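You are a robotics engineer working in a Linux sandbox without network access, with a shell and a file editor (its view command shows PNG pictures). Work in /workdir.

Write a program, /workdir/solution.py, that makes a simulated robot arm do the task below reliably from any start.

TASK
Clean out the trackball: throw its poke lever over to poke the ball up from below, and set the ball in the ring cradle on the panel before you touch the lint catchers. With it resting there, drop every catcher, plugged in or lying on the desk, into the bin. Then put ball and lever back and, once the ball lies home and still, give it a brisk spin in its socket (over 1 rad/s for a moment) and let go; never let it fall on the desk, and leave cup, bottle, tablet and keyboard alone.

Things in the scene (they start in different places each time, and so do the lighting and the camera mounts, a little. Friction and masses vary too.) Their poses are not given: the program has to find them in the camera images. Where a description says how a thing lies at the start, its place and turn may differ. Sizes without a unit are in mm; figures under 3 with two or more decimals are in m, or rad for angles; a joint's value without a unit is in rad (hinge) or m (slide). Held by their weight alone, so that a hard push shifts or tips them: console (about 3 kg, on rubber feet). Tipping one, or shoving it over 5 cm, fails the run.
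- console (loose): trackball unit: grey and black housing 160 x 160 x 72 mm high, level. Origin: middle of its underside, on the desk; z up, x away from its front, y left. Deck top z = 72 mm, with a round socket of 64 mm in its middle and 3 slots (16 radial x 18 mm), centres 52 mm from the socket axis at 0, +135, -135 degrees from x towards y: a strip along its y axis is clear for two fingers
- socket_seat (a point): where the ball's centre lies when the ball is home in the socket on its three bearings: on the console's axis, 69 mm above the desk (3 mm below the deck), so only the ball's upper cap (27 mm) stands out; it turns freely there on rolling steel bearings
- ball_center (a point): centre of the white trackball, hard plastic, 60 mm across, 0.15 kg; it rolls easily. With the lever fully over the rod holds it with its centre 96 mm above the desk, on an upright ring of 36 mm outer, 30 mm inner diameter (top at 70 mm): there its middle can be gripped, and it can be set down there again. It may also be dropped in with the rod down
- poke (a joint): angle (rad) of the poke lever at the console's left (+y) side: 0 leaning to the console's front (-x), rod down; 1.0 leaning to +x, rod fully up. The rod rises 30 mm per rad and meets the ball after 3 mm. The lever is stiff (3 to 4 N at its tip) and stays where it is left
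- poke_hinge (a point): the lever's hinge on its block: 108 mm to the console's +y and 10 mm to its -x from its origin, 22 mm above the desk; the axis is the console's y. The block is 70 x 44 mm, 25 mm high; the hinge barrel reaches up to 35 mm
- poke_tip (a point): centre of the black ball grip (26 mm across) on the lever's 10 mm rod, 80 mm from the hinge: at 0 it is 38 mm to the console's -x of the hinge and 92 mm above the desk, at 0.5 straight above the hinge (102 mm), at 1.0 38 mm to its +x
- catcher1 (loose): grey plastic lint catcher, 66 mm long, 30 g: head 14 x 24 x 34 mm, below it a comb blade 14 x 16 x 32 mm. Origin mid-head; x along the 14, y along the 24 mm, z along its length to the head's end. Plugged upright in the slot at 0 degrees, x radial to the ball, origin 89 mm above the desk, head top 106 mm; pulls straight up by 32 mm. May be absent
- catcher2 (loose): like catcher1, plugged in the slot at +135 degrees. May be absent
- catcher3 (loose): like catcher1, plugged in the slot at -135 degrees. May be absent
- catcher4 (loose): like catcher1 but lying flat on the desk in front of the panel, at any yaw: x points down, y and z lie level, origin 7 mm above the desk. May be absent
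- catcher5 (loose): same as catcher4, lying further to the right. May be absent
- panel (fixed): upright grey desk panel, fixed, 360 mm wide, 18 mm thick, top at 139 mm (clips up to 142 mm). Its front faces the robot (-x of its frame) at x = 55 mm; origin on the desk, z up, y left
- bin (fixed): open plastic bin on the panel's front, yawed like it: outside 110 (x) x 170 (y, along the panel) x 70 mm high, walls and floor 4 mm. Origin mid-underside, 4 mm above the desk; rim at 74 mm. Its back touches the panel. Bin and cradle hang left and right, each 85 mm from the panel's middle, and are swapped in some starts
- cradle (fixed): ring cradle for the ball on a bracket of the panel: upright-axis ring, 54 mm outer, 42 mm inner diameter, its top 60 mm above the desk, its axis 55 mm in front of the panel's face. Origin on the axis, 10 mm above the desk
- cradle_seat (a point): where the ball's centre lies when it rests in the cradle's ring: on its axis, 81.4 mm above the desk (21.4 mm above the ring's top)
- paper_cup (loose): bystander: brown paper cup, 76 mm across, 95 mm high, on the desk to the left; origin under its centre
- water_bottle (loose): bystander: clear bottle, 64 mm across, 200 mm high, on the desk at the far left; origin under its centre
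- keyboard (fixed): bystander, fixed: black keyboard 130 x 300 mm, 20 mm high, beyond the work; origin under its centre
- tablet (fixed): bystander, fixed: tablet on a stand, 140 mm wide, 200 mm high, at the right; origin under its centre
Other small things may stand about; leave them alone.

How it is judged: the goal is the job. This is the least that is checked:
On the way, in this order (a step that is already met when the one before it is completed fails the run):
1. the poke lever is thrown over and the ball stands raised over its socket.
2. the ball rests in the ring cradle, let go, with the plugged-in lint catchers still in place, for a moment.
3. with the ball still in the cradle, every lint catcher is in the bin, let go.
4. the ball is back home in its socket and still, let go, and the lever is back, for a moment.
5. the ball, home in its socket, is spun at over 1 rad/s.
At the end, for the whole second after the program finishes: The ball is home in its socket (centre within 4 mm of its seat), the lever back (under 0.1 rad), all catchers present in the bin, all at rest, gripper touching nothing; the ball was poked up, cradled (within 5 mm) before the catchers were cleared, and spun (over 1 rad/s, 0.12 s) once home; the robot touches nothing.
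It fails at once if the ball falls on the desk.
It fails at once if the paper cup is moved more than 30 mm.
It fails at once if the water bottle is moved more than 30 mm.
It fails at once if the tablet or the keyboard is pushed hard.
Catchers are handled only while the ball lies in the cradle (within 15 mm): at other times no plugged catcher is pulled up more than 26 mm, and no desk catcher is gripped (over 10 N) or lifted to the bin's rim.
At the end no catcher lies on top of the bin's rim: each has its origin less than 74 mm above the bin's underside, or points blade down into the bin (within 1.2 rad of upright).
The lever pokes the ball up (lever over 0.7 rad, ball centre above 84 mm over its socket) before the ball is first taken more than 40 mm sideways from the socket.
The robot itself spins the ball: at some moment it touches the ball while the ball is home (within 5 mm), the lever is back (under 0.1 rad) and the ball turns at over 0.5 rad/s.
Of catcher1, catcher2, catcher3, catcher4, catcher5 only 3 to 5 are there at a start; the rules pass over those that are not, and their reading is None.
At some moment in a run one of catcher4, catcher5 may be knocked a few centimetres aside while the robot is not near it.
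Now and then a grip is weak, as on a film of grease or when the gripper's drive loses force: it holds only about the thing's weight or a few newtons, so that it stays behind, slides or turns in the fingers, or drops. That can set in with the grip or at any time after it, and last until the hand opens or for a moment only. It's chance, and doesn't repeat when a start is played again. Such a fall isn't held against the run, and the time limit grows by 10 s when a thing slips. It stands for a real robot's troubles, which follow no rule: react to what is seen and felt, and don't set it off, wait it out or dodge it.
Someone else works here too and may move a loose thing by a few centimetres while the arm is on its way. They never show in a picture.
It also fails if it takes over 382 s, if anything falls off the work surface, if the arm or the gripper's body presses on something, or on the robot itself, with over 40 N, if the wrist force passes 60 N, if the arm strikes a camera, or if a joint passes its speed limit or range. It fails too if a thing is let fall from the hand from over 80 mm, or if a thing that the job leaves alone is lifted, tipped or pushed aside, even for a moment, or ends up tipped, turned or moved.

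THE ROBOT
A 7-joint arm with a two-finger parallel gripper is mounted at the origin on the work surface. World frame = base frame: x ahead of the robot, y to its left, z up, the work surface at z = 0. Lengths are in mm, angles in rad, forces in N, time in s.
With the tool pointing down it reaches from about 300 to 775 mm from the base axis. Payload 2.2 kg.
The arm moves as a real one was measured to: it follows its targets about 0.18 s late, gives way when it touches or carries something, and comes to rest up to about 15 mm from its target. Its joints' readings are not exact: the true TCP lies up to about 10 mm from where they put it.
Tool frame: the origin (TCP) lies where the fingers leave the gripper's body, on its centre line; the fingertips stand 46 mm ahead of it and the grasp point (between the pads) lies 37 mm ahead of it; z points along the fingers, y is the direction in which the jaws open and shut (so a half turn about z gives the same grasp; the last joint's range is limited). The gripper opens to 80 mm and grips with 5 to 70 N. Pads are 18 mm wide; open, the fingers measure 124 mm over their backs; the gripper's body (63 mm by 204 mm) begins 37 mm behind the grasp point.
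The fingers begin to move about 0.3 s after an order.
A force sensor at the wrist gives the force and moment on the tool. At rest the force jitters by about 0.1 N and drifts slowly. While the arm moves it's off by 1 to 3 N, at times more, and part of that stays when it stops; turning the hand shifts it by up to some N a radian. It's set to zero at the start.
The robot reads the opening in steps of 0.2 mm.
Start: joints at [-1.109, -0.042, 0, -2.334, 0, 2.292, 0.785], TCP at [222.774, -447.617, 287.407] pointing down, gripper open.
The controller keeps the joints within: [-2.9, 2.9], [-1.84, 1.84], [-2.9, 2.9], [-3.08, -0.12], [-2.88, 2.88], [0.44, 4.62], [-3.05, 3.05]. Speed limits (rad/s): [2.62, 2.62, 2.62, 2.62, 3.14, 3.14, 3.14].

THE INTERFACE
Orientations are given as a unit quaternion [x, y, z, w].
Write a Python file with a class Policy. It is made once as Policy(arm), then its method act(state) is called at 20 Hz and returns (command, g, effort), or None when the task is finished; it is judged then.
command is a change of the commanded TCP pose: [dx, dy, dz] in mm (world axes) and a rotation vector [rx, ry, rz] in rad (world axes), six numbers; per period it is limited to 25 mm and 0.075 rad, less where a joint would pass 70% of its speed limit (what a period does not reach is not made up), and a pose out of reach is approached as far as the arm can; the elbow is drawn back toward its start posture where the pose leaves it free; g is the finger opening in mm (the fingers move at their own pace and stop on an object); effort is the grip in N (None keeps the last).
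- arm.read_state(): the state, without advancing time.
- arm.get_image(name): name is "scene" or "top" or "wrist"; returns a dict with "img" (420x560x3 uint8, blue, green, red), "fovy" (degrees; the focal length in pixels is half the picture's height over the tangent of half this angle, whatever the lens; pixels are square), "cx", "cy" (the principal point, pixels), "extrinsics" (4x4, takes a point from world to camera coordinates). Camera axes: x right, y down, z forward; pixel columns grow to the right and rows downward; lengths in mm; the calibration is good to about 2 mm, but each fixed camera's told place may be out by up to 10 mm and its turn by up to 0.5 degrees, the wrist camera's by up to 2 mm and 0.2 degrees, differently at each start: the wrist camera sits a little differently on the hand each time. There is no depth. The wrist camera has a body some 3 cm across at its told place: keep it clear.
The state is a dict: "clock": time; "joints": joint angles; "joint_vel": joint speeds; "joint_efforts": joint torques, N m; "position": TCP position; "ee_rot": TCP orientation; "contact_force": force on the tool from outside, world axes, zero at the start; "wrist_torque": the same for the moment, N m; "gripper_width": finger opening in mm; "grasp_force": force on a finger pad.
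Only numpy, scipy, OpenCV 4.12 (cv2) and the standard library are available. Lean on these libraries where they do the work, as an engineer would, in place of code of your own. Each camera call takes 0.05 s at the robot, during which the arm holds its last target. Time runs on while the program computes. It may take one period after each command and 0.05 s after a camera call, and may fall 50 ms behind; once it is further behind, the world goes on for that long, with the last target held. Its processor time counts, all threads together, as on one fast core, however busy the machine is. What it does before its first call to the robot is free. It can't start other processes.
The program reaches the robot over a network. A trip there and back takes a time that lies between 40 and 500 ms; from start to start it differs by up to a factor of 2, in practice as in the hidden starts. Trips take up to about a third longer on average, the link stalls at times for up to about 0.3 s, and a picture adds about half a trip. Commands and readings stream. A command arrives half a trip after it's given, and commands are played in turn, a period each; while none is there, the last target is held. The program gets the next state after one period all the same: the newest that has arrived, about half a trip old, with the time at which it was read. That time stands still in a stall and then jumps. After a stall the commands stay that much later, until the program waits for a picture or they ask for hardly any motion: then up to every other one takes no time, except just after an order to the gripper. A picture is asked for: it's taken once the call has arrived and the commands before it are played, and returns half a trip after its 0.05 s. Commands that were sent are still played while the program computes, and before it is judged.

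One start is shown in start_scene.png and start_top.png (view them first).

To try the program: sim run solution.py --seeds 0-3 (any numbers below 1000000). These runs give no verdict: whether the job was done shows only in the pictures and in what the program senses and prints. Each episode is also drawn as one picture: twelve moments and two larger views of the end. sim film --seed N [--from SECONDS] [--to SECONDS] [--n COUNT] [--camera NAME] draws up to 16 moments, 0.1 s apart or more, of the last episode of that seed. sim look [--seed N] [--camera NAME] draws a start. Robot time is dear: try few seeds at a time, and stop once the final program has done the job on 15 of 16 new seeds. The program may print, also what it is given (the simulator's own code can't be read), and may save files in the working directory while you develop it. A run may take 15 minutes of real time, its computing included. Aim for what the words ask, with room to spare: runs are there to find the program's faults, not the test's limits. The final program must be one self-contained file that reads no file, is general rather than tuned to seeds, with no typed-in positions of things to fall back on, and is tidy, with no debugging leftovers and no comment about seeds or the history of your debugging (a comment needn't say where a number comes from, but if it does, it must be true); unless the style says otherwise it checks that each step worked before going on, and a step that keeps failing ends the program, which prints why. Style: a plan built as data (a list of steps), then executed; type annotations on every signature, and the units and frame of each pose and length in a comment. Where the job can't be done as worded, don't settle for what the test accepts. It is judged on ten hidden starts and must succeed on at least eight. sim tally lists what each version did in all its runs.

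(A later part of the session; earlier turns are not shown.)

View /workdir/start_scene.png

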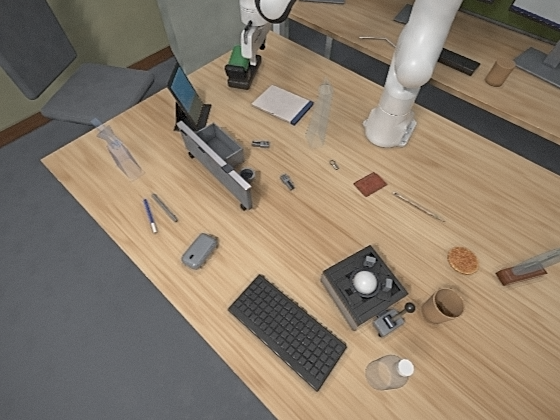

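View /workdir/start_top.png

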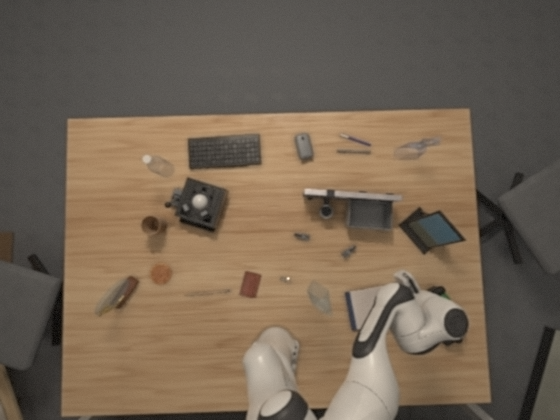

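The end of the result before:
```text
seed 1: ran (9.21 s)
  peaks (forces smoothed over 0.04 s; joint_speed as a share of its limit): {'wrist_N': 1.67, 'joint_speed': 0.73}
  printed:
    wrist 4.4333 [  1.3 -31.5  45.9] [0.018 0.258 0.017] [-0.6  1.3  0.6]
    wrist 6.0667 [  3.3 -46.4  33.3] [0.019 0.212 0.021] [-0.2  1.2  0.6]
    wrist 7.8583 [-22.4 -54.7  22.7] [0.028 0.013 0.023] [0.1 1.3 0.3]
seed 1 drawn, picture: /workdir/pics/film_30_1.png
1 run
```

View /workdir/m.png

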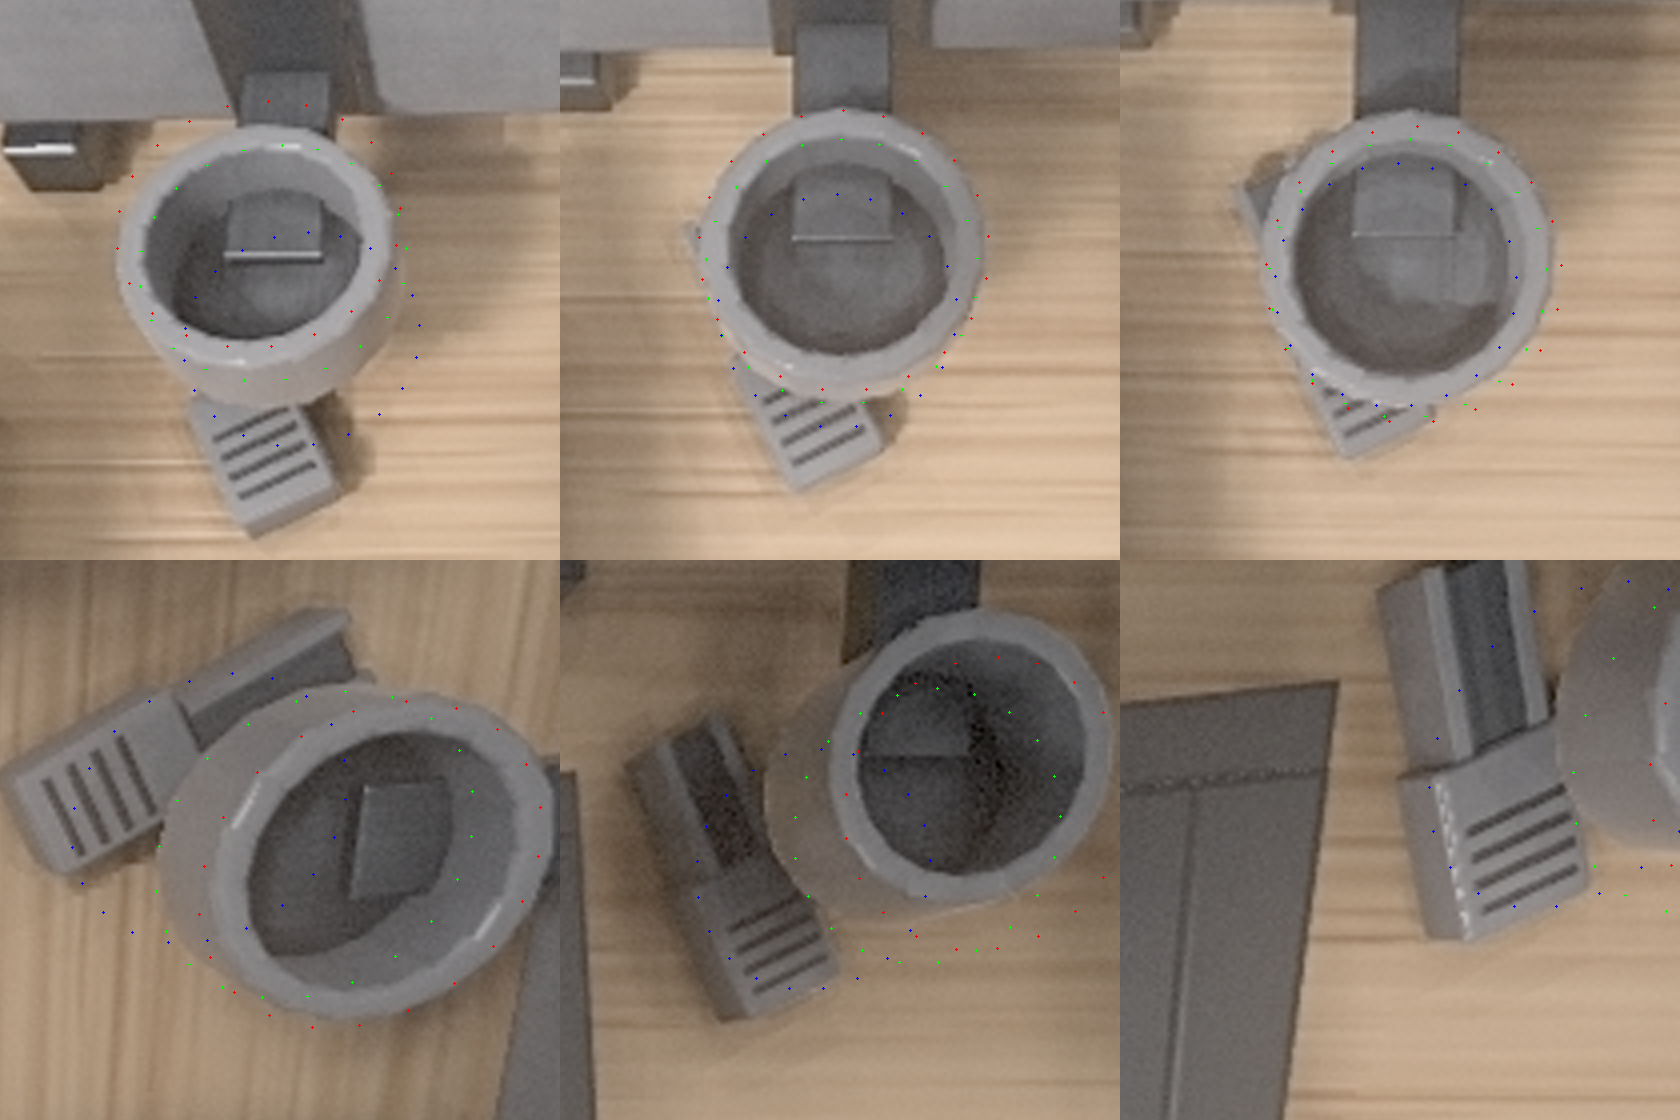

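```bash
cd /workdir; python3 - <<'E'
s=open('part1.py').read()
s=s.replace("0.02 * change[:4]","0.1 * change[:4]")
s=s.replace("RING_RADIUS, RING_TOP_Z, CRADLE_SEAT_Z = 27.0, 60.0, 81.4","RING_RADIUS, RING_BOTTOM_Z, RING_TOP_Z, CRADLE_SEAT_Z = 27.0, 36.0, 60.0, 81.4")
a=s.index('def measure_panel');b=s.index('def find_bottle')
s=s[:a]+'''def panel_edges(bin_y: float) -> Array:
    """Outline rows of the cradle's ring, the bin's rim and the panel's back; panel frame, mm."""
    turns = np.linspace(0.6, 2 * np.pi - 0.6, 41)
    ring = np.c_[RING_RADIUS * np.cos(turns), RING_RADIUS * np.sin(turns) - bin_y]
    rim = np.array([(35, BIN_HALF_Y), (-BIN_HALF_X, BIN_HALF_Y), (-BIN_HALF_X, -BIN_HALF_Y), (35, -BIN_HALF_Y)])
    back = [(PANEL_BACK_X, -PANEL_HALF_Y), (PANEL_BACK_X, PANEL_HALF_Y)]
    return np.vstack([outline(ring, RING_TOP_Z, 4.0, False), outline(rim + (0, bin_y), BIN_RIM_Z, 4.0, False),
                      outline(back, PANEL_TOP_Z, 10.0, False)])


def measure_panel(view: View, guess: Frame, bin_y: float) -> Frame:
    """Panel frame from a wrist picture taken from above; the guess may be some millimetres out."""
    frame, share = fit_outline(view, panel_edges(bin_y), guess, (12, 6, 3, 2))
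    if share < 0.35 or abs(frame.origin[2]) > 20:
        raise StepFailed("bin and cradle do not fit the picture")
    return frame


def find_ball(view: View, area: Area) -> Array:
    """Rough centre of the ball (world, mm) anywhere in an area, taken to be at its home height."""
    centres = area.points(BALL_HOME_Z).reshape(-1, 3)
    centres = centres[view.sample(view.grey, centres) > 0]
    scores = sphere_contrast(view, view.blue, centres, BALL_RADIUS - 1, 8.0)
    if scores.max() < 0.3:
        raise StepFailed("the ball is not to be seen")
    return centres[scores.argmax()]


'''+s[b:]
open('part1.py','w').write(s)

s=open('part2.py').read()
s=s.replace("return head / deck + hole / deck > 1.9","return not (head / deck + hole / deck < 1.7 and hole / deck < 0.7)")
a=s.index('def find_catchers');b=s.index('def blank')
s=s[:a]+'''def find_catchers(view: View, shown: Array, area: Area, desk_z: float) -> list[Catcher]:
    """The catchers lying in an area of the desk (whose height reads `desk_z` mm), best match first."""
    cell = area.xs[1] - area.xs[0]
    shown, found = shown.copy(), []
    for patch in grey_patches(view, shown, area, desk_z + CATCHER_THICKNESS - 2.0):
        size = len(patch) * cell ** 2  # mm^2
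        if not 160 < size < 4000:
            continue
        centre = np.r_[patch.mean(0)[:2], desk_z]
        for _ in range(1 + int(size > 2000)):
            rough = (match_catcher(view, shown, centre, np.ptp(patch, axis=0).max() / 2 + 14, 2.0,
                                   np.arange(0, 2 * np.pi, 0.13), on_side) for on_side in (False, True))
            catcher, _ = max(rough, key=lambda fit: fit[1] - 0.1 * fit[0].on_side)
            catcher, score = match_catcher(view, shown, catcher.frame.origin, 4.0, 1.0,
                                           catcher.frame.yaw + np.arange(-0.12, 0.13, 0.03), catcher.on_side)
            DBG('patch', np.round(centre), size, round(score, 2), catcher.on_side, np.round(catcher.frame.origin), round(catcher.frame.yaw, 2))
            if score > (0.55 if catcher.on_side else min(0.4, size / 3000)):
                found.append((score, catcher))
                blank(view, shown, catcher.points(), 2)
    return [catcher for _, catcher in sorted(found, key=lambda fit: -fit[0])]


'''+s[b:]
s=s.replace('''    """Best catcher near `centre` (a point on the desk, mm) in `shown`, a grey map with hidden parts NaN.
''','''    """Best catcher within `half` mm of `centre` (on the desk, mm) in a grey map with hidden parts NaN.
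''')
s=s.replace('''    area = Area.around(centre, half, half, cell)
    grey''','''    reach = BLADE_END + 12.0
    area = Area.around(centre, half + reach, half + reach, cell)
    grey''')
s=s.replace('''border)], yaws, BLADE_END + 12.0)
''','''border)], yaws, reach)
    scores[:, np.abs(area.points(0.0) - centre)[..., :2].max(-1) > half] = -1.0
''')
s=s.replace('''    def distance(self, points: Array) -> float:
        """Least distance (mm, negative inside) of world points from it."""''','''    def distances(self, points: Array) -> Array:
        """Distances (mm, negative inside) of world points from it."""''')
s=s.replace("return float(np.min(outside + np.minimum(np.maximum(level, z), 0))) - self.round_all","return outside + np.minimum(np.maximum(level, z), 0) - self.round_all")
s=s.replace("least = min(least, solid.distance(points))","least = min(least, float(solid.distances(points).min()))")
s=s.replace("Solid.box(self.panel, (0, -y, 10), (0, -y, RING_TOP_Z), RING_RADIUS)","Solid.box(self.panel, (0, -y, RING_BOTTOM_Z), (0, -y, RING_TOP_Z), RING_RADIUS)")
s=s.replace("Solid.box(self.panel, (0, -y - 13, 0), (PANEL_FACE_X, -y + 13, 30))]","Solid.box(self.panel, (0, -y - 11, RING_BOTTOM_Z - 6), (PANEL_FACE_X, -y + 11, RING_BOTTOM_Z + 8)),\n                *(Solid.box(self.panel, (42, foot - 12, 0), (86, foot + 12, 22)) for foot in (-140, 140))]")
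s=s.replace('''def kinematics(joints: Array, depth: float) -> tuple[Array, Array]:
    """Tool pose (4x4, mm) and Jacobian (m, rad) of the point `depth` mm ahead of the TCP."""''','''def kinematics(joints: Array, depth: float) -> tuple[Array, Array, Array]:
    """Pose (4x4, mm) and Jacobian (m, rad) of the point `depth` mm ahead of the TCP; joint centres (mm)."""''')
s=s.replace('''    return pose, np.vstack([np.cross(axes, pose[:3, 3] - np.array(origins)).T / 1000, np.transpose(axes)])''','''    centres = np.array(origins)
    return pose, np.vstack([np.cross(axes, pose[:3, 3] - centres).T / 1000, np.transpose(axes)]), centres''')
a=s.index('def reachable');b=s.index('def timed_path')
s=s[:a]+'''def reachable(pose: Pose, solids: Sequence[Solid]) -> bool:
    """Whether the arm can take a pose with its joints well inside their ranges and its forearm clear."""
    azimuth = np.arctan2(pose.point[1], pose.point[0])
    joints = np.array([azimuth, 0.2, 0.0, -2.2, 0.0, 2.4, azimuth + np.pi / 4 - pose.yaw])
    margin = np.array([0.2, 0.2, 0.2, 0.12, 0.3, 0.2, 0.25])  # rad
    for _ in range(12):
        tool, jacobian, centres = kinematics(joints, GRASP_DEPTH)
        gap = pose_gap(pose.point, pose.matrix, tool[:3, 3], tool[:3, :3]) * METRIC
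        if np.abs(gap).max() < 2e-3:
            forearm = np.vstack([np.linspace(centres[3], centres[4], 6), centres[6]])
            return bool(np.all((joints > JOINT_LOW + margin) & (joints < JOINT_HIGH - margin))
                        and abs(joints[4]) < 1.5 and forearm[:, 2].min() > 105 and clearance(solids, forearm, 80) > 70)
        step = np.linalg.pinv(jacobian * (1, 1, 0, 1, 1, 1, 1)) @ gap
        joints += step / max(1.0, 2 * np.abs(step).max())
    return False


'''+s[b:]
s=s.replace('''                limit = np.r_[np.full(3, 12.0), np.full(3, 0.03)]
                self.bias = np.clip(self.bias + 1.3 * PERIOD * np.clip(error, -limit / 3, limit / 3), -limit, limit)''','''                self.bias += 1.3 * PERIOD * error''')
s=s.replace('''            if slow:
''','''            if slow and np.linalg.norm(self.force) < 7.0:
''')
open('part2.py','w').write(s)
E
cat > part3.py <<'E'


# ------------------------------------------------------------------------------------- planning

@dataclass(frozen=True)
class Approach:
    """A way to work on something: hand poses from the contact outward, and the opening (mm)."""
    poses: Sequence[Pose]
    opening: float
    cost: float = 0.0  # lower is preferred

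    @staticmethod
    def along(contact: Pose, shifts: Sequence[Any], opening: float, cost: float) -> Approach:
        """An approach whose further poses lie at the given shifts (world, mm) from the contact."""
        contact = unwound(contact)
        return Approach([contact, *(contact.moved(shift) for shift in shifts)], opening, cost)

    def swept(self) -> list[Pose]:
        """Poses about 10 mm apart along the way."""
        return [a.moved(share * (b.point - a.point)) for a, b in zip(self.poses, self.poses[1:])
                for share in np.linspace(0, 1, 2 + int(np.linalg.norm(b.point - a.point) / 10))[1:]]


def choose(hand: Hand, options: Iterable[Approach], solids: Sequence[Solid], wanted: float, least: float,
           bystanders: Sequence[Solid] = (), load: Optional[Array] = None) -> Optional[Approach]:
    """The best reachable approach, weighing its cost against the room (mm) it leaves below `wanted`.

    None if no approach leaves `least` mm. `load` is world points (mm) that leave with the hand.
    """
    best, best_cost = None, np.inf
    for option in sorted(options, key=lambda option: option.cost):
        if option.cost >= best_cost:
            break
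        contact = option.poses[0]
        needed = max(least, wanted * (1 - (best_cost - option.cost) / 3))
        points = contact.to_world(hand.points(option.opening))
        room = min(clearance(solids, points, wanted), points[:len(hand.body), 2].min())
        if room < needed:
            continue
        shifts = np.array([pose.point - contact.point for pose in option.swept()])[:, None]
        room = min(room, clearance(solids, (points + shifts).reshape(-1, 3), wanted))
        if room < needed:
            continue
        if load is not None and clearance(solids, (load + shifts).reshape(-1, 3), 3.0) < clearance(solids, load, 3.0) - 0.5:
            continue
        cost = option.cost + 3 * (1 - room / wanted) + (2.0 if clearance(bystanders, points, 8.0) < 8.0 else 0.0)
        if cost < best_cost and all(reachable(pose, solids) for pose in (contact, option.poses[-1])):
            best, best_cost, best_room = option, cost, room
    if best: DBG('choose', np.round(best.poses[0].vector, 2), best.opening, round(best.cost, 2), 'room', round(best_room, 1))
    return best


def turn_cost(hand: Hand, pose: Pose) -> float:
    """A small cost for turning the hand from where it is to a pose's yaw."""
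    return 0.12 * abs(unwound(pose).yaw - hand.reference.yaw)


def catcher_grips(hand: Hand, catcher: Catcher) -> list[Approach]:
    """Grips on a lying catcher, across it or from end to end, with the fingertips down on the desk."""
    across = [(x, twist, catcher.width_at(x) + 22 + 40 * abs(twist), cost + 1.5 * abs(twist))
              for x, cost in ((8, 0.0), (-3, 0.15), (32, 0.3), (-13, 0.6), (44, 0.7))
              for twist in (0, -0.25, 0.25, -0.5, 0.5)]
    lengthwise = [((BLADE_END - HEAD_HALF_LENGTH) / 2, np.pi / 2, MAX_OPENING, 0.7)]
    options = []
    for (x, twist, opening, cost), flip, pitch, roll in itertools.product(
            across + lengthwise, (0, np.pi), (0, -0.25, 0.25, -0.5, 0.5, -0.75, 0.75), (0, -0.17, 0.17)):
        if roll and opening == MAX_OPENING:
            continue
        height = TIP_DEPTH * (np.cos(pitch) + abs(np.sin(pitch))) + abs(np.sin(roll)) * (opening / 2 + 10)
        point = catcher.frame.to_world([x, 0.0, height])
        contact = Pose(point, catcher.frame.yaw + twist + flip, pitch, roll)
        lean = -np.sin(pitch) * np.array([np.cos(contact.yaw), np.sin(contact.yaw), 0.0])
        cost += 0.8 * abs(pitch) + 4 * abs(roll) + turn_cost(hand, contact)
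        options.append(Approach.along(contact, [65 * (lean + UP)], opening, cost))
        if abs(pitch) > 0.3:
            out = 45 * lean / np.linalg.norm(lean) + 4 * UP
            options.append(Approach.along(contact, [out, out + 65 * (lean + UP)], opening, cost + 0.3))
    return options


def catcher_drags(hand: Hand, catcher: Catcher, solids: Sequence[Solid]) -> list[Approach]:
    """Ways to press one fingertip on a catcher and drag it toward the open; the drag is the first leg."""
    body = catcher.points()
    shifts = [length * np.array([np.cos(turn), np.sin(turn), 0.0])
              for turn in np.arange(0, 2 * np.pi, np.pi / 8) for length in (35, 70)]
    shifts = [shift for shift in shifts
              if clearance(solids, (body + np.linspace(shift / 6, shift, 6)[:, None]).reshape(-1, 3), 3.0)
              > clearance(solids, body, 3.0) - 0.5]
    raised = body + 45 * UP
    shifts = sorted(shifts, key=lambda shift: -clearance(solids, raised + shift, 80.0))[:3]
    options = []
    for x, yaw, pitch, roll, side in itertools.product(
            (8, -10, 40), np.arange(0, 2 * np.pi, np.pi / 10), (0, -0.35, 0.35, -0.7, 0.7), (0, -0.25, 0.25), (-1, 0, 1)):
        opening = MAX_OPENING * abs(side)
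        pose = Pose(catcher.frame.to_world([x, 0.0, catcher.height]), yaw, pitch, roll)
        tips = pose.to_world(grid([-9, 9], side * (opening / 2 + 6) + np.array([-6, 6]), [TIP_DEPTH]))
        touch = tips[tips[:, 2] < tips[:, 2].min() + 1].mean(0)
        contact = pose.moved(pose.point - touch)
        if side * roll > 0:
            continue
        for rank, shift in enumerate(shifts):
            cost = 0.4 * rank + abs(x - 8) / 60 + 0.6 * abs(pitch) + abs(roll) + 0.2 * abs(side) + turn_cost(hand, contact)
            back = -65 * pose.matrix[:, 2]
            options.append(Approach.along(contact, [shift, shift + back, back, np.zeros(3)], opening, cost))
    return options


def in_sight(hand: Hand, pose: Pose, targets: Array) -> bool:
    """Whether world points (mm) show in the wrist picture from a pose, clear of the fingers."""
    x, y, z = (pose.to_local(targets) - hand.camera).T
    along, across = np.arctan2(-x, z), np.arctan2(y, np.hypot(x, z))
    return bool(np.all((along > -0.14) & (along < 0.68) & (np.abs(across) < 0.6)))


def unhidden_share(eye: Array, targets: Array, solids: Sequence[Solid]) -> float:
    """The share of world points (mm) that no solid hides from an eye."""
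    rays = targets + np.linspace(0.02, 0.6, 24)[:, None, None] * (eye - targets)
    gaps = np.min([solid.distances(rays.reshape(-1, 3)) for solid in solids], axis=0)
    return float(np.mean(gaps.reshape(rays.shape[:2]).min(0) > 3.0))


# -------------------------------------------------------------------------------------- the job

TRAVEL_SPEED, CARRY_SPEED, CLOSE_SPEED = 280.0, 200.0, 60.0  # mm/s
BALL_WEIGHT = 1.5  # N
WORK_AREA = Area.around((520.0, 0.0), 330.0, 640.0, 4.0)  # the desk in front of the robot, within its reach


class Job:
    """The steps of the job. Each looks before it acts, so that it can be tried again after a failure."""

    def __init__(self, arm: Any) -> None:
        self.hand = Hand(arm)
        self.start = self.hand.reference  # from here the arm hides nothing from the top camera
        self.scene: Scene
        self.way_out: Sequence[Pose] = []  # leads from the place of work back into the open
        self.drops = 0

    # Moving about

    def travel(self, goal: Pose, speed: float = TRAVEL_SPEED) -> Motion:
        """Go to a pose in the open by the lowest path that keeps clear of everything."""
        hand, goal = self.hand, unwound(goal)
        points = hand.points(max(hand.width, hand.opening))
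        solids = self.scene.solids()

        def room(poses: Sequence[Pose]) -> float:
            return clearance(solids, np.vstack([pose.to_world(points) for pose in poses]), 22.0)

        ends = (hand.reference, goal)
        wanted = room(ends) - 2.0
        tried = []
        for height in np.arange(min(pose.point[2] for pose in ends), 330.0, 20.0):
            raised = [pose.moved(max(height - pose.point[2], 0.0) * UP) for pose in ends]
            path = timed_path([ends[0], *raised, goal], speed)
            middle = [pose for pose in path[::2]
                      if min(np.linalg.norm((pose.point - end.point)[:2]) for end in ends) > 50]
            tried.append((min(room(path[::2]) - wanted, room(middle) - 20.0 if middle else 0.0), path))
            if tried[-1][0] >= 0:
                break
        yield from hand.follow(max(tried, key=lambda entry: entry[0])[1] if tried else timed_path(ends, speed))

    def enter(self, approach: Approach, tolerance: Optional[float] = 1.2, speed: float = TRAVEL_SPEED) -> Motion:
        """Go to an approach's outer end and in to its contact, there to settle within `tolerance` mm."""
        if self.hand.held is None:
            self.hand.opening = approach.opening
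        yield from self.travel(approach.poses[-1], speed)
        yield from self.hand.settle(2.5, 1.5)
        self.way_out = approach.poses[1:]
        yield from self.hand.follow(timed_path(approach.poses[::-1], CLOSE_SPEED))
        yield from self.hand.wait(0.7) if tolerance is None else self.hand.settle(tolerance)

    def leave(self, speed: float = 100.0) -> Motion:
        """Go back out the way the hand came in."""
        if self.way_out:
            yield from self.hand.follow(timed_path([self.hand.reference, *self.way_out], speed), 25.0)
        self.way_out = []

    def recover(self) -> Motion:
        """After a failure: get into the open, keeping hold of what is in the hand."""
        self.hand.load = np.zeros(3) if self.hand.held is None else self.hand.load
        yield from self.leave(CLOSE_SPEED)

    def pick(self, options: Iterable[Approach], without: Any, what: str, wanted: float = 12.0) -> Approach:
        approach = choose(self.hand, options, self.scene.solids(without), wanted, 1.0)
        if approach is None:
            raise StepFailed(f"there is no room for the hand to {what}")
        return approach

    def grip(self, effort: float, widths: tuple[float, float], points: Array) -> Motion:
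        """Close on a thing whose width (mm) lies between `widths`; `points` are on it (world, mm)."""
        hand, opening = self.hand, self.hand.opening
        yield from hand.set_fingers(0.0, effort)
        width, force = hand.width, float(hand.state["grasp_force"])
        DBG('grip', round(hand.state['clock'], 1), width, force, np.round(hand.error(), 2), np.round(hand.force, 1))
        if not widths[0] < width < widths[1] or force < 0.4 * effort:
            yield from hand.release(opening)
            raise StepFailed(f"the fingers closed to {width:.0f} mm with {force:.0f} N")
        hand.held, hand.least_width = hand.pose.to_local(points), min(width - 8.0, widths[0])

    # Looking

    def look_from(self, pose: Pose, speed: float = TRAVEL_SPEED) -> Motion:
        yield from self.travel(pose, speed)
        yield from self.hand.wait(0.5)
        return self.hand.look()

    def look_at(self, targets: Array, eyes: Sequence[Array]) -> Motion:
        """Picture of world points (mm) from the first of the eye points that the arm can serve."""
        hand, solids = self.hand, self.scene.solids()
        for eye in eyes:
            poses = [unwound(hand.eye_at(eye, hand.reference.yaw + turn, pitch))
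                     for turn in np.arange(0, 2 * np.pi, np.pi / 8) for pitch in (0.0, 0.2, 0.4, 0.6)]
            for pose in sorted(poses, key=lambda pose: turn_cost(hand, pose) + 0.1 * pose.pitch):
                if (in_sight(hand, pose, targets) and reachable(pose, solids + self.scene.clutter)
                        and clearance(solids, pose.to_world(hand.points(MAX_OPENING))) > 18):
                    return (yield from self.look_from(pose))
        raise StepFailed("the wrist camera cannot be brought to where it would see")

    def view_console(self, yaw: Optional[float] = None) -> Motion:
        """Measure the console from above, the hand at the given yaw (rad) or as it is; returns the picture."""
        hand, scene = self.hand, self.scene
        yaw = hand.reference.yaw if yaw is None else yaw
        for _ in range(3):
            aimed = scene.console
            eye = aimed.origin + (48 * np.cos(yaw), 48 * np.sin(yaw), 290.0)
            poses = (unwound(hand.eye_at(eye + rise * UP, yaw + turn)) for turn in (0, 0.5, -0.5) for rise in (0, 40))
            pose = next((pose for pose in poses if reachable(pose, scene.solids())
                         and clearance(scene.solids(), pose.to_world(hand.points(MAX_OPENING))) > 10), None)
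            if pose is None:
                raise StepFailed("the console is out of reach")
            view = yield from self.look_from(pose, TRAVEL_SPEED if hand.held is None else CARRY_SPEED)
            scene.console = measure_console(view, aimed)
            DBG('console', round(hand.state['clock'], 1), np.round(scene.console.origin, 1), round(scene.console.yaw, 3))
            if np.linalg.norm(scene.console.origin - aimed.origin) < 28:
                break
        return view

    def ball_height(self, view: View) -> float:
        """Height (mm) of the ball's centre over the console's underside; it must be on the socket's axis."""
        console = self.scene.console
        centre, score = measure_ball(view, console.to_world([0, 0, (BALL_HOME_Z + BALL_RAISED_Z) / 2]), 12.0, 20.0)
        x, y, z = console.to_local(centre)
        DBG('ball', np.round([x, y, z], 1), round(score, 2))
        self.scene.ball = centre if score > 0.3 else None
        if score <= 0.3 or np.hypot(x, y) > 5:
            raise StepFailed("the ball is not in the middle of its socket")
        return float(z)

    def view_cradle(self) -> Motion:
        """Look down at cradle and bin; returns the picture."""
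        scene = self.scene
        eye = scene.panel.to_world([0.0, -0.6 * scene.bin_y, 290.0])
        return (yield from self.look_from(self.hand.eye_at(eye, scene.panel.yaw, 0.3)))

    def cradled_ball(self, view: View) -> Array:
        """Centre (world, mm) of the ball, which must be in the cradle."""
        scene = self.scene
        centre, score = measure_ball(view, scene.cradle_seat, 10.0, 6.0)
        DBG('cradled', np.round(centre - scene.cradle_seat, 1), round(score, 2))
        if score < 0.25 or np.linalg.norm((centre - scene.cradle_seat)[:2]) > 7:
            scene.ball = None
            raise StepFailed("the ball is not in the cradle")
        scene.ball = centre
        return centre

    def survey(self) -> Motion:
        """Find console, panel and bystanders from above, then measure the panel closely."""
        top = self.hand.look("top")
        console = find_console(top, WORK_AREA, np.arange(-1.4, 1.41, 0.07), 0.0, True)
        panel, bin_y = find_panel(top, WORK_AREA, np.arange(-0.7, 0.71, 0.035))
        scene = self.scene = Scene(console, panel, bin_y, find_bottle(top, WORK_AREA, console),
                                   console.to_world([0, 0, BALL_HOME_Z]))
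        scene.clutter = find_clutter(top, scene)
        view = yield from self.look_from(self.hand.eye_at(panel.to_world([0.0, 0.0, 400.0]), panel.yaw, 0.3))
        rough, _ = find_panel(view, Area.around(panel.origin, 160.0, 260.0, 3.0), panel.yaw + np.arange(-0.07, 0.08, 0.035))
        scene.panel = measure_panel(view, rough, bin_y)
        DBG('panel', panel, scene.panel)
        scene.console = replace(console, origin=console.origin + (scene.panel.origin - panel.origin))
        scene.panel = measure_panel((yield from self.view_cradle()), scene.panel, bin_y)
        DBG('panel', scene.panel)

    def read_console(self) -> Motion:
        """Measure the console, and see which slots hold a catcher."""
        scene = self.scene
        view = yield from self.view_console(scene.console.yaw)
        self.ball_height(view)
        scene.plugged = [angle for angle in SLOT_ANGLES if slot_is_filled(view, slot_frame(scene.console, angle))]

    # The lever

    def throw_lever(self, goal: float) -> Motion:
        """Lower the open fingers around the lever's grip and carry it along its arc to `goal` (rad)."""
        hand, scene = self.hand, self.scene
        opening, sense = 48.0, 1.0 if goal > 0.5 else -1.0

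        def plan() -> Approach:
            start, end = scene.console.to_world(knob_centre([scene.lever, goal]))
            options = []
            for side, twist, pitch in itertools.product((-1, 1), (0, -0.2, 0.2, -0.4, 0.4, -0.6, 0.6), (0, -0.25, 0.25)):
                contact = Pose(start + UP, scene.console.yaw + side * np.pi / 2 + twist, pitch)
                past = 1.25 * (end - start)
                options.append(Approach.along(contact, [past, past + 60 * UP, 60 * UP], opening,
                                              1.5 * abs(twist) + abs(pitch) + turn_cost(hand, contact)))
            return self.pick(options, "lever", "work the lever", 18.0)

        view = yield from self.view_console(plan().poses[0].yaw)
        scene.lever = measure_lever(view, scene.console)
        contact = plan().poses[0]
        yield from self.enter(Approach([contact, contact.moved(50 * UP)], opening), 2.0)
        push = sense * scene.console.matrix[:, 0]
        jaw = contact.matrix[:, 1] * np.sign(contact.matrix[:, 1] @ push)
        knobs = scene.console.to_world(knob_centre(np.linspace(scene.lever, goal + 0.09 * sense, 9))) + UP
        arc = [replace(contact, point=knob + (opening / 2 - KNOB_RADIUS) * jaw) for knob in knobs]
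        self.way_out = [arc[4].moved(60 * UP)]
        yield from hand.move(arc[0], CLOSE_SPEED)
        hand.load = 3.5 * push
        yield from hand.follow(timed_path(arc, 45.0), 20.0)
        yield from hand.wait(0.7)
        DBG('lever end', np.round(hand.error(), 1), np.round(hand.force, 1))
        hand.load = np.zeros(3)
        scene.lever = goal
        free = replace(contact, point=scene.console.to_world(knob_centre(goal)) + UP)
        self.way_out = [free, free.moved(50 * UP)]
        yield from self.leave(CLOSE_SPEED)

    def check_lever(self, goal: float, ball_z: float) -> Motion:
        """The lever must stand at `goal` (rad), and the ball's centre at `ball_z` (mm) over the socket."""
        scene = self.scene
        view = yield from self.view_console(scene.console.yaw)
        scene.lever = measure_lever(view, scene.console)
        DBG('lever', scene.lever)
        if abs(scene.lever - goal) > 0.065:
            raise StepFailed(f"the lever stands at {scene.lever:.2f} rad")
        height = self.ball_height(view)
        if abs(height - ball_z) > 7:
            raise StepFailed(f"the ball's centre is {height:.0f} mm high")

    # The ball

    def ball_grips(self, centre: Array, yaw: float, rise: float) -> list[Approach]:
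        """Grips about a ball's centre (world, mm), preferably at `yaw` (rad), left `rise` mm straight up."""
        options = []
        for turn, pitch, roll in itertools.product(np.arange(-np.pi, np.pi, np.pi / 16), (0, -0.3, 0.3, -0.5, 0.5), (0, -0.2, 0.2)):
            contact = Pose(centre, yaw + turn, pitch, roll).backed(1.5)
            cost = abs(np.sin(turn)) + 0.5 * abs(pitch) + 2 * abs(roll) + 2 * turn_cost(self.hand, contact)
            options.append(Approach.along(contact, [rise * UP], MAX_OPENING, cost))
        return options

    def search_ball(self) -> Motion:
        """Find a stray ball: from above until it has stopped rolling, then with the wrist camera."""
        yield from self.travel(self.start)
        rough = find_ball(self.hand.look("top"), WORK_AREA)
        for _ in range(12):
            yield from self.hand.wait(1.0)
            before, rough = rough, find_ball(self.hand.look("top"), WORK_AREA)
            if np.linalg.norm(rough - before) < 5:
                break
        for spread in (32.0, 10.0):
            view = yield from self.look_at(rough + sphere_points(35.0), [rough * (1, 1, 0) + z * UP for z in (300, 350)])
            rough, score = measure_ball(view, rough, spread, 1.5 * spread)
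            DBG('stray', rough, score)
        if score < 0.25:
            raise StepFailed("the ball is not to be seen")
        self.scene.ball = rough

    def take_ball(self, yaw: float) -> Motion:
        """Grip the ball where it was last seen, preferably with the hand at `yaw` (rad), and lift it."""
        hand, scene = self.hand, self.scene
        centre = scene.ball
        yield from self.enter(self.pick(self.ball_grips(centre, yaw, 55.0), "ball", "grip the ball"))
        yield from self.grip(30.0, (55.0, 65.0), centre + sphere_points(BALL_RADIUS))
        scene.ball, hand.load = None, BALL_WEIGHT * UP
        contact = hand.reference
        yield from hand.move(contact.moved(12 * UP), CLOSE_SPEED)
        yield from hand.wait(0.4)
        if self.ball_in_hand(hand.look())[2] > 5.5:
            yield from hand.move(contact, CLOSE_SPEED)
            yield from hand.wait(0.4)
            yield from hand.release(MAX_OPENING)
            scene.ball = centre
            raise StepFailed("the ball slid in the fingers")
        yield from self.leave()

    def ball_in_hand(self, view: View) -> Array:
        """Centre of the held ball; hand frame, mm."""
        pose = self.hand.pose_of(view)
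        centre, score = measure_ball(view, pose.point, 8.0, 6.0)
        DBG('in hand', np.round(pose.to_local(centre), 1), round(score, 2), self.hand.width, self.hand.state['grasp_force'])
        return pose.to_local(centre)

    def set_ball_down(self, seat: Array, yaw: float, view: View) -> Motion:
        """Set the held ball on a ring, its centre at `seat` (world, mm); `view` shows it in the fingers."""
        hand = self.hand
        offset = self.ball_in_hand(view)
        held, hand.held = hand.held, None
        contact = self.pick(self.ball_grips(seat, yaw, 55.0), "ball", "set the ball down").poses[0]
        hand.held = held
        contact = replace(contact, point=seat - contact.matrix @ offset)
        yield from self.enter(Approach([contact.moved(9 * UP), contact.moved(55 * UP)], MAX_OPENING), 1.2, CARRY_SPEED)
        yield from hand.move(contact.moved(-3 * UP), 30.0)
        hand.load = np.zeros(3)
        yield from hand.wait(0.6)
        DBG('set down', np.round(hand.error(), 1), np.round(hand.force, 1))
        yield from hand.release(MAX_OPENING)
        self.scene.ball = seat
        yield from self.leave(CLOSE_SPEED)

    def ball_to_cradle(self) -> Motion:
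        hand, scene = self.hand, self.scene
        if hand.held is None:
            if scene.ball is None:
                yield from self.search_ball()
            elif np.linalg.norm(scene.console.to_local(scene.ball)[:2]) < 10:
                self.ball_height((yield from self.view_console(scene.console.yaw)))
            yield from self.take_ball(scene.console.yaw)
        above = Pose(scene.cradle_seat + 60 * UP, scene.panel.yaw, 0.3)
        view = yield from self.look_from(above, CARRY_SPEED)
        yield from self.set_ball_down(scene.cradle_seat, scene.panel.yaw, view)

    def check_cradled(self) -> Motion:
        self.cradled_ball((yield from self.view_cradle()))

    def ball_to_socket(self) -> Motion:
        hand, scene = self.hand, self.scene
        if hand.held is None:
            if scene.ball is None or np.linalg.norm(scene.ball - scene.cradle_seat) > 20:
                yield from self.search_ball()
            yield from self.take_ball(scene.panel.yaw)
        view = yield from self.view_console(scene.console.yaw)
        seat = scene.console.to_world([0.0, 0.0, BALL_RAISED_Z])
        yield from self.set_ball_down(seat, scene.console.yaw, view)

    def check_over_socket(self) -> Motion:
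        self.ball_height((yield from self.view_console(self.scene.console.yaw)))

    def spin_ball(self) -> Motion:
        """Press the shut fingertips lightly on the ball's top and flick them across it."""
        hand, scene = self.hand, self.scene
        hand.opening = 0.0
        yield from self.view_console(scene.console.yaw)
        top = scene.console.to_world([0.0, 0.0, BALL_HOME_Z + BALL_RADIUS])
        flick = -scene.console.matrix[:, 1]  # away from the lever
        touch = Pose(top + TIP_DEPTH * UP - 9 * flick, scene.console.yaw)
        yield from self.enter(Approach.along(touch.moved(6 * UP), [30 * UP], 0.0, 0.0))
        touch, free = hand.reference.moved(-6 * UP), hand.force
        for depth in (5.0, 8.0, 11.0, 14.0):
            yield from hand.move(touch.moved(-depth * UP), 25.0)
            yield from hand.wait(0.6)
            DBG('press', depth, np.round(hand.error(), 1), np.round(hand.force - free, 1))
            if (hand.force - free)[2] > 2.5:
                break
        else:
            raise StepFailed("the fingertips do not feel the ball")
        start, readings = hand.reference, []
        end = start.moved(38 * flick)
        self.way_out = [end.moved(25 * flick + 50 * UP)]
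        for command in itertools.chain(hand.follow(timed_path([start, end, *self.way_out], 110.0)), hand.wait(0.6)):
            readings.append((hand.state["clock"], (hand.pose.point - top) @ flick, hand.pose.point[2] - top[2], (hand.force - free)[2]))
            yield command
        DBG(np.round(readings, 2))
        clock, travelled, _, pressure = np.transpose(readings)
        rolling = (np.abs(travelled) < 14) & (pressure > 0.8)
        fast = np.diff(travelled) > 1.5 * BALL_RADIUS * np.diff(clock)  # over 1.5 rad/s
        if np.sum(np.diff(clock)[fast & rolling[1:]]) < 0.13:
            raise StepFailed("the flick was not felt to turn the ball briskly")

    def let_ball_run_out(self) -> Motion:
        yield from self.view_console(self.scene.console.yaw)
        yield from self.hand.wait(8.0)

    # The catchers

    def drop_in_bin(self) -> Motion:
        """Carry the held catcher into the bin, low over its floor, and let go."""
        hand, scene = self.hand, self.scene
        opening = min(hand.width + 18.0, MAX_OPENING)
        spot = (-32.0, 32.0, 0.0)[self.drops % 3]  # mm along the bin, so that the catchers spread out
        self.drops += 1
        options = []
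        for flip, pitch, x, y, gap in itertools.product(
                (0, np.pi), (0.3, 0.45, 0.15, 0.0, -0.3), (0, -9, 9), (spot, spot / 2, 0.0), (18.0, 30.0, 42.0)):
            pose = Pose(np.zeros(3), scene.panel.yaw + flip, pitch)
            body = pose.to_world(hand.held)
            middle = np.r_[(body.min(0) + body.max(0))[:2] / 2, body[:, 2].min()]
            contact = pose.moved(scene.panel.to_world([x, scene.bin_y + y, BIN_FLOOR_Z + gap]) - middle)
            cost = abs(abs(pitch) - 0.3) + abs(x) / 40 + abs(y - spot) / 60 + gap / 30 + turn_cost(hand, contact)
            options.append(Approach.along(contact, [(95 - gap) * UP], opening, cost))
        approach = self.pick(options, None, "reach into the bin")
        self.way_out = []
        yield from self.travel(approach.poses[-1], CARRY_SPEED)
        yield from hand.settle(4.0, 1.0)
        self.way_out = approach.poses[1:]
        yield from hand.move(approach.poses[0], 90.0)
        yield from hand.wait(0.3)
        yield from hand.release(opening)
        yield from self.leave(125.0)

    def clear_slots(self) -> Motion:
        """Pull the plugged catchers and drop them into the bin, until a look shows every slot empty."""
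        hand, scene = self.hand, self.scene
        if hand.held is not None:
            yield from self.drop_in_bin()
        for _ in range(len(SLOT_ANGLES) + 2):
            view = yield from self.view_console(self.plug_grip().poses[0].yaw if scene.plugged else None)
            scene.plugged = [angle for angle in SLOT_ANGLES if slot_is_filled(view, slot_frame(scene.console, angle))]
            if not scene.plugged:
                return
            angle = scene.plugged[0]
            body = slot_frame(scene.console, angle).to_world(grid([-7, 7], [-12, 12], np.linspace(40, PLUG_TOP_Z, 6)))
            yield from self.enter(self.plug_grip())
            yield from self.grip(25.0, (10.0, 29.0), body)
            yield from self.leave(CLOSE_SPEED)
            scene.plugged.remove(angle)
            yield from self.drop_in_bin()
        raise StepFailed("the slots do not get empty")

    def plug_grip(self) -> Approach:
        """A grip on the head of the first plugged catcher, left straight up."""
        angle = self.scene.plugged[0]
        slot = slot_frame(self.scene.console, angle)
        contacts = [Pose(slot.to_world([0, 0, PLUG_ORIGIN_Z + 3]), slot.yaw + k * np.pi / 2) for k in range(4)]
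        return self.pick([Approach.along(contact, [62 * UP], 50.0 - 10 * (k % 2), 0.3 * abs(np.sin((contact.yaw - self.scene.panel.yaw) / 2)))
                          for k, contact in enumerate(contacts)], angle, "grip a plugged catcher", 8.0)

    def see_catchers(self, view: View, area: Area) -> list[Catcher]:
        """The catchers lying in an area, after bringing console and panel into register with the picture."""
        hand, scene = self.hand, self.scene
        console, share = fit_outline(view, DECK_EDGES, scene.console, (10, 4, 2))
        if share > 0.3 and np.linalg.norm(console.origin - scene.console.origin) < 14:
            scene.console = console
        DBG('reg console', round(share, 2), np.round(console.origin, 1))
        panel, share = fit_outline(view, panel_edges(scene.bin_y), scene.panel, (10, 4, 2))
        if share > 0.25 and np.linalg.norm(panel.origin - scene.panel.origin) < 12:
            scene.panel = panel
            scene.ball = scene.cradle_seat
        DBG('reg panel', round(share, 2), np.round(panel.origin, 1))
        shown, pose = view.grey.copy(), hand.pose_of(view)
        for solid in scene.solids():
            blank(view, shown, solid.hull(), 3)
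        for side in (-1, 1):
            blank(view, shown, pose.to_world(finger_points(hand.width, side)), 8)
        return [catcher for catcher in find_catchers(view, shown, area, scene.panel.origin[2])
                if scene.panel.to_local(catcher.middle)[0] < PANEL_FACE_X + 40 or scene.panel.to_local(catcher.middle)[1] > PANEL_HALF_Y]

    def scan_desk(self) -> Motion:
        """The first catcher that shows on the desk from the left, from the right or under the cradle, or None."""
        scene = self.scene
        cradle_y = -scene.bin_y
        views = [((-90, 170), [(-100, 170, 340), (-60, 170, 340), (-20, 170, 360)], 90),
                 ((-110, -70), [(-110, -110, 340), (-70, -110, 340), (-30, -110, 360)], 90),
                 ((0, cradle_y), [(-170, cradle_y, 240), (-140, cradle_y, 240), (-110, cradle_y, 240)], 30)]
        for middle, eyes, half in views:  # panel frame, mm
            targets = scene.panel.to_world(grid([-half, half], [-half, half], [0]) + (*middle, 0))
            view = yield from self.look_at(targets, scene.panel.to_world(eyes))
            catchers = self.see_catchers(view, Area.around((480.0, -60.0), 195.0, 400.0, 2.0))
            if catchers:
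                return catchers[0]
        return None

    def examine(self, catcher: Catcher) -> Motion:
        """Measure a catcher from close by, from where the least of it is hidden; None if it is not there."""
        solids, body = self.scene.solids(), catcher.points()
        offsets = [np.zeros(3)] + [out * np.array([np.cos(turn), np.sin(turn), 0.0])
                                   for out in (60, 130) for turn in np.arange(0, 2 * np.pi, np.pi / 4)]
        eyes = [catcher.middle + offset + 240 * UP for offset in offsets]
        eyes.sort(key=lambda eye: np.linalg.norm((eye - catcher.middle)[:2]) / 500 - unhidden_share(eye, body[1::2], solids))
        view = yield from self.look_at(catcher.middle + grid([-45, 45], [-45, 45], [0]), eyes)
        catchers = self.see_catchers(view, Area.around(catcher.middle, 130.0, 130.0, 2.0))
        self.others = catchers
        return min(catchers, key=lambda other: np.linalg.norm(other.middle - catcher.middle), default=None)

    def clear_desk(self) -> Motion:
        """Drop the catchers that lie on the desk into the bin, until a scan shows none."""
        hand, scene = self.hand, self.scene
        if hand.held is not None:
            yield from self.drop_in_bin()
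        for _ in range(9):
            catcher = yield from self.scan_desk()
            if catcher is None:
                return
            for _ in range(3):
                catcher = yield from self.examine(catcher)
                if catcher is None:
                    break
                solids = scene.solids() + [Solid.box(other.frame, (-HEAD_HALF_LENGTH, -9, 0), (BLADE_END, 9, other.height))
                                           for other in self.others if other is not catcher]
                approach = choose(hand, catcher_grips(hand, catcher), solids, 12.0, 3.5, scene.clutter, catcher.points())
                if approach is not None:
                    yield from self.lift_catcher(catcher, approach)
                    yield from self.drop_in_bin()
                    break
                catcher = yield from self.drag_catcher(catcher, solids)
        raise StepFailed("the desk does not get clear")

    def lift_catcher(self, catcher: Catcher, approach: Approach) -> Motion:
        contact = approach.poses[0]
        yield from self.enter(replace(approach, poses=[contact.moved(5 * UP), *approach.poses[1:]]))
        yield from self.hand.move(contact.moved(-1 * UP), 30.0)
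        yield from self.grip(25.0, (10.0, 72.0), catcher.points())
        yield from self.leave(CLOSE_SPEED)

    def drag_catcher(self, catcher: Catcher, solids: Sequence[Solid]) -> Motion:
        """Drag a catcher that the hand has no room to grip; returns where it should lie then."""
        hand = self.hand
        approach = choose(hand, catcher_drags(hand, catcher, solids), solids, 10.0, 1.5, self.scene.clutter)
        if approach is None:
            raise StepFailed("a catcher lies where the fingers cannot get at it")
        contact, end, out, above = approach.poses[:4]
        yield from self.enter(Approach([contact.moved(4 * UP), above], approach.opening))
        yield from hand.move(contact.moved(-7 * UP), 30.0)
        yield from hand.wait(0.3)
        yield from hand.move(end.moved(-7 * UP), 40.0)
        yield from hand.wait(0.4)
        self.way_out = [out]
        yield from self.leave()
        return replace(catcher, frame=replace(catcher.frame, origin=catcher.frame.origin + end.point - contact.point))


def find_clutter(top: View, scene: Scene) -> list[Solid]:
    """Larger things that the job leaves alone, from the top picture; their height is not known."""
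    shown = top.grey + 0.25  # glass is only faintly grey
    for solid in scene.solids():
        blank(top, shown, solid.hull(), 6)
    clutter = []
    for patch in grey_patches(top, shown, Area.around((420.0, -100.0), 280.0, 520.0, 4.0), 0.0):
        if len(patch) * 4.0 ** 2 > 3800:  # mm^2
            centre, size, degrees = cv2.minAreaRect(patch[:, :2].astype(np.float32))
            clutter.append(Solid(Frame(np.r_[centre, 60.0], np.radians(degrees)), (size[0] / 2, size[1] / 2, 60.0)))
    DBG('clutter', [(np.round(c.frame.origin), np.round(c.half)) for c in clutter])
    return clutter


# ------------------------------------------------------------------------------------- the plan

@dataclass(frozen=True)
class Step:
    """An action and the check of its effect; either raises StepFailed, and then both are tried again."""
    name: str
    action: Callable[[Job], Motion]
    check: Optional[Callable[[Job], Motion]] = None
    tries: int = 4


PLAN = [
    Step("find console and panel", Job.survey),
    Step("read the console", Job.read_console),
    Step("poke the ball up", partial(Job.throw_lever, goal=1.0), partial(Job.check_lever, goal=1.0, ball_z=BALL_RAISED_Z)),
    Step("set the ball in the cradle", Job.ball_to_cradle, Job.check_cradled, tries=5),
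    Step("bin the plugged catchers", Job.clear_slots, tries=6),
    Step("bin the catchers on the desk", Job.clear_desk, Job.check_cradled, tries=6),
    Step("put the ball back", Job.ball_to_socket, Job.check_over_socket, tries=5),
    Step("put the lever back", partial(Job.throw_lever, goal=0.0), partial(Job.check_lever, goal=0.0, ball_z=BALL_HOME_Z)),
    Step("spin the ball", Job.spin_ball),
    Step("let the ball run out", Job.let_ball_run_out, partial(Job.check_lever, goal=0.0, ball_z=BALL_HOME_Z)),
]


def execute(job: Job, plan: Sequence[Step]) -> Motion:
    """Carry out the steps in turn; one that keeps failing ends the program."""
    for step in plan:
        for attempt in range(1, step.tries + 1):
            try:
                yield from job.recover()
                yield from step.action(job)
                if step.check is not None:
                    yield from step.check(job)
                break
            except StepFailed as failure:
                print(f"{job.hand.state['clock']:6.1f} s  {step.name}, try {attempt}: {failure}")
        else:
            print(f"Giving up: could not {step.name} in {step.tries} tries.")
            return
        print(f"{job.hand.state['clock']:6.1f} s  done: {step.name}")


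class Policy:
    """Runs the plan, one command per call."""

    def __init__(self, arm: Any) -> None:
        self.job = Job(arm)
        self.commands = execute(self.job, PLAN)

    def act(self, state: dict[str, Any]) -> Optional[tuple[Array, float, float]]:
        hand = self.job.hand
        hand.state = state
        command = next(self.commands, None)
        return None if command is None else (command, hand.opening, hand.effort)
E
python3 - <<'E'
s=open('/workdir/part2.py').read()
s=s.replace('''        self.camera = self.pose.to_local(View(arm.get_image("wrist")).eye)  # hand frame, mm
''','''        view = self.look()
        self.camera = self.pose.to_local(view.eye)  # hand frame, mm
        self.camera_axes = view.extrinsics[:3, :3] @ self.pose.matrix  # takes hand axes to camera axes
''')
s=s.replace('''        rotation = Rotation.from_quat(self.state["ee_rot"])
        yaw, pitch, roll = (rotation * Rotation.from_euler("x", np.pi)).as_euler("ZYX")
        return unwound(Pose(self.state["position"] + GRASP_DEPTH * rotation.as_matrix()[:, 2], yaw, -pitch, roll))
''','''        matrix = Rotation.from_quat(self.state["ee_rot"]).as_matrix()
        return unwound(Pose.from_matrix(self.state["position"] + GRASP_DEPTH * matrix[:, 2], matrix))

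    def pose_of(self, view: View) -> Pose:
        """The pose that the hand had when a wrist picture was taken."""
        matrix = view.extrinsics[:3, :3].T @ self.camera_axes
        return Pose.from_matrix(view.eye - matrix @ self.camera, matrix)
''')
s=s.replace('''    def moved(self, shift: Any) -> Pose:''','''    @staticmethod
    def from_matrix(point: Array, matrix: Array) -> Pose:
        yaw, pitch, roll = Rotation.from_matrix(matrix * (1, -1, -1)).as_euler("ZYX")
        return Pose(point, yaw, -pitch, roll)

    def moved(self, shift: Any) -> Pose:''')
open('/workdir/part2.py','w').write(s)
E
sed -i 's/from functools import cached_property/from functools import cached_property, partial/' part1.py
cat part1.py part2.py part3.py > src.py
cat > build.py <<'E'
"""src.py -> solution.py (debug lines stripped) and dev.py (with recording)."""
import re
s=open('/workdir/src.py').read()
open('/workdir/solution.py','w').write(''.join(l for l in s.splitlines(True) if 'DBG(' not in l))
open('/workdir/dev.py','w').write(s+'''

import pickle, time, traceback
np.set_printoptions(suppress=True, linewidth=170)
TXT=[];PICS=[];LOG=[]
_print=print
def DBG(*a): TXT.append(' '.join(map(str,a)))
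def print(*a): DBG(*a); _print(*a)
class Rec:
    def __init__(s,arm): s.arm=arm
    def read_state(s): return s.arm.read_state()
    def get_image(s,n):
        d=s.arm.get_image(n);DBG('pic',len(PICS),n,round(LOG[-1][0]['clock'],1) if LOG else 0);PICS.append(d);return d
_P=Policy
class Policy(_P):
    def __init__(s,arm): s.name='r%d'%(time.time()*1000%1e9); _print('record',s.name); super().__init__(Rec(arm))
    def save(s):
        pickle.dump((LOG,PICS),open('/workdir/data/%s.pkl'%s.name,'wb'));open('/workdir/data/%s.txt'%s.name,'w').write('\\n'.join(TXT)+'\\n')
    def act(s,st):
        try: r=super().act(st)
        except Exception: print(traceback.format_exc()); r=None
        LOG.append((st,s.job.hand.reference.vector))
        if r is None: s.save()
        elif len(LOG)%400==0: open('/workdir/data/%s.txt'%s.name,'w').write('\\n'.join(TXT)+'\\n')
        return r
''')
E
python3 build.py; time sim run dev.py --seeds 5-5; cat $(ls -t data/r*.txt|head -1)
```

```text
seed 5: ran (17.47 s, 0.78 s of it while the program computed)
  peaks (forces smoothed over 0.04 s; joint_speed as a share of its limit): {'wrist_N': 1.51, 'joint_speed': 0.36}
  printed:
    record r224610757
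       5.8 s  done: find console and panel
       8.7 s  done: read the console
      11.5 s  poke the ball up, try 1: the lever's grip is not to be seen
      12.9 s  poke the ball up, try 2: the lever's grip is not to be seen
      14.3 s  poke the ball up, try 3: the lever's grip is not to be seen
      15.7 s  poke the ball up, try 4: the lever's grip is not to be seen
    Giving up: could not poke the ball up in 4 tries.
seed 5 drawn, picture: /workdir/pics/film_31_5.png
1 run
pic 0 wrist 0
pic 1 top 0
clutter [(array([ 204., -450.,   60.]), array([ 64., 170.,  60.])), (array([ 434., -578.,   60.]), array([42., 78., 60.]))]
pic 2 wrist 4.0
panel Frame(origin=array([ 582., -160.,    0.]), yaw=-0.24499999999999955) Frame(origin=array([ 588.66215678, -167.61288861,    3.06116742]), yaw=np.float64(-0.2201784470569085))
pic 3 wrist 5.7
panel Frame(origin=array([ 587.29264166, -166.1192843 ,    0.46287082]), yaw=np.float64(-0.21639884261923625))
   5.8 s  done: find console and panel
pic 4 wrist 8.6
console 8.7 [483.3 226.    1.5] 0.211
ball [-0.3  0.5 71.5] 0.89
slot 1.92 1.91
slot 1.73 0.72
slot 1.86 1.21
   8.7 s  done: read the console
choose [413.42 321.48  94.69   1.78   0.     0.  ] 48.0 0.2 room 18.0
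pic 5 wrist 11.4
console 11.5 [481.9 226.3   0.5] 0.211
  11.5 s  poke the ball up, try 1: the lever's grip is not to be seen
choose [411.99 321.8   93.67   1.78   0.     0.  ] 48.0 0.0 room 18.0
pic 6 wrist 12.9
console 12.9 [481.9 226.3   0.5] 0.211
  12.9 s  poke the ball up, try 2: the lever's grip is not to be seen
choose [412.   321.81  93.69   1.78   0.     0.  ] 48.0 0.0 room 18.0
pic 7 wrist 14.3
console 14.3 [481.8 226.3   0.5] 0.211
  14.3 s  poke the ball up, try 3: the lever's grip is not to be seen
choose [411.89 321.79  93.75   1.78   0.     0.  ] 48.0 0.0 room 18.0
pic 8 wrist 15.7
console 15.7 [481.8 226.4   0.6] 0.211
  15.7 s  poke the ball up, try 4: the lever's grip is not to be seen
Giving up: could not poke the ball up in 4 tries.

real	0m17.327s
user	0m0.020s
sys	0m0.008s
```

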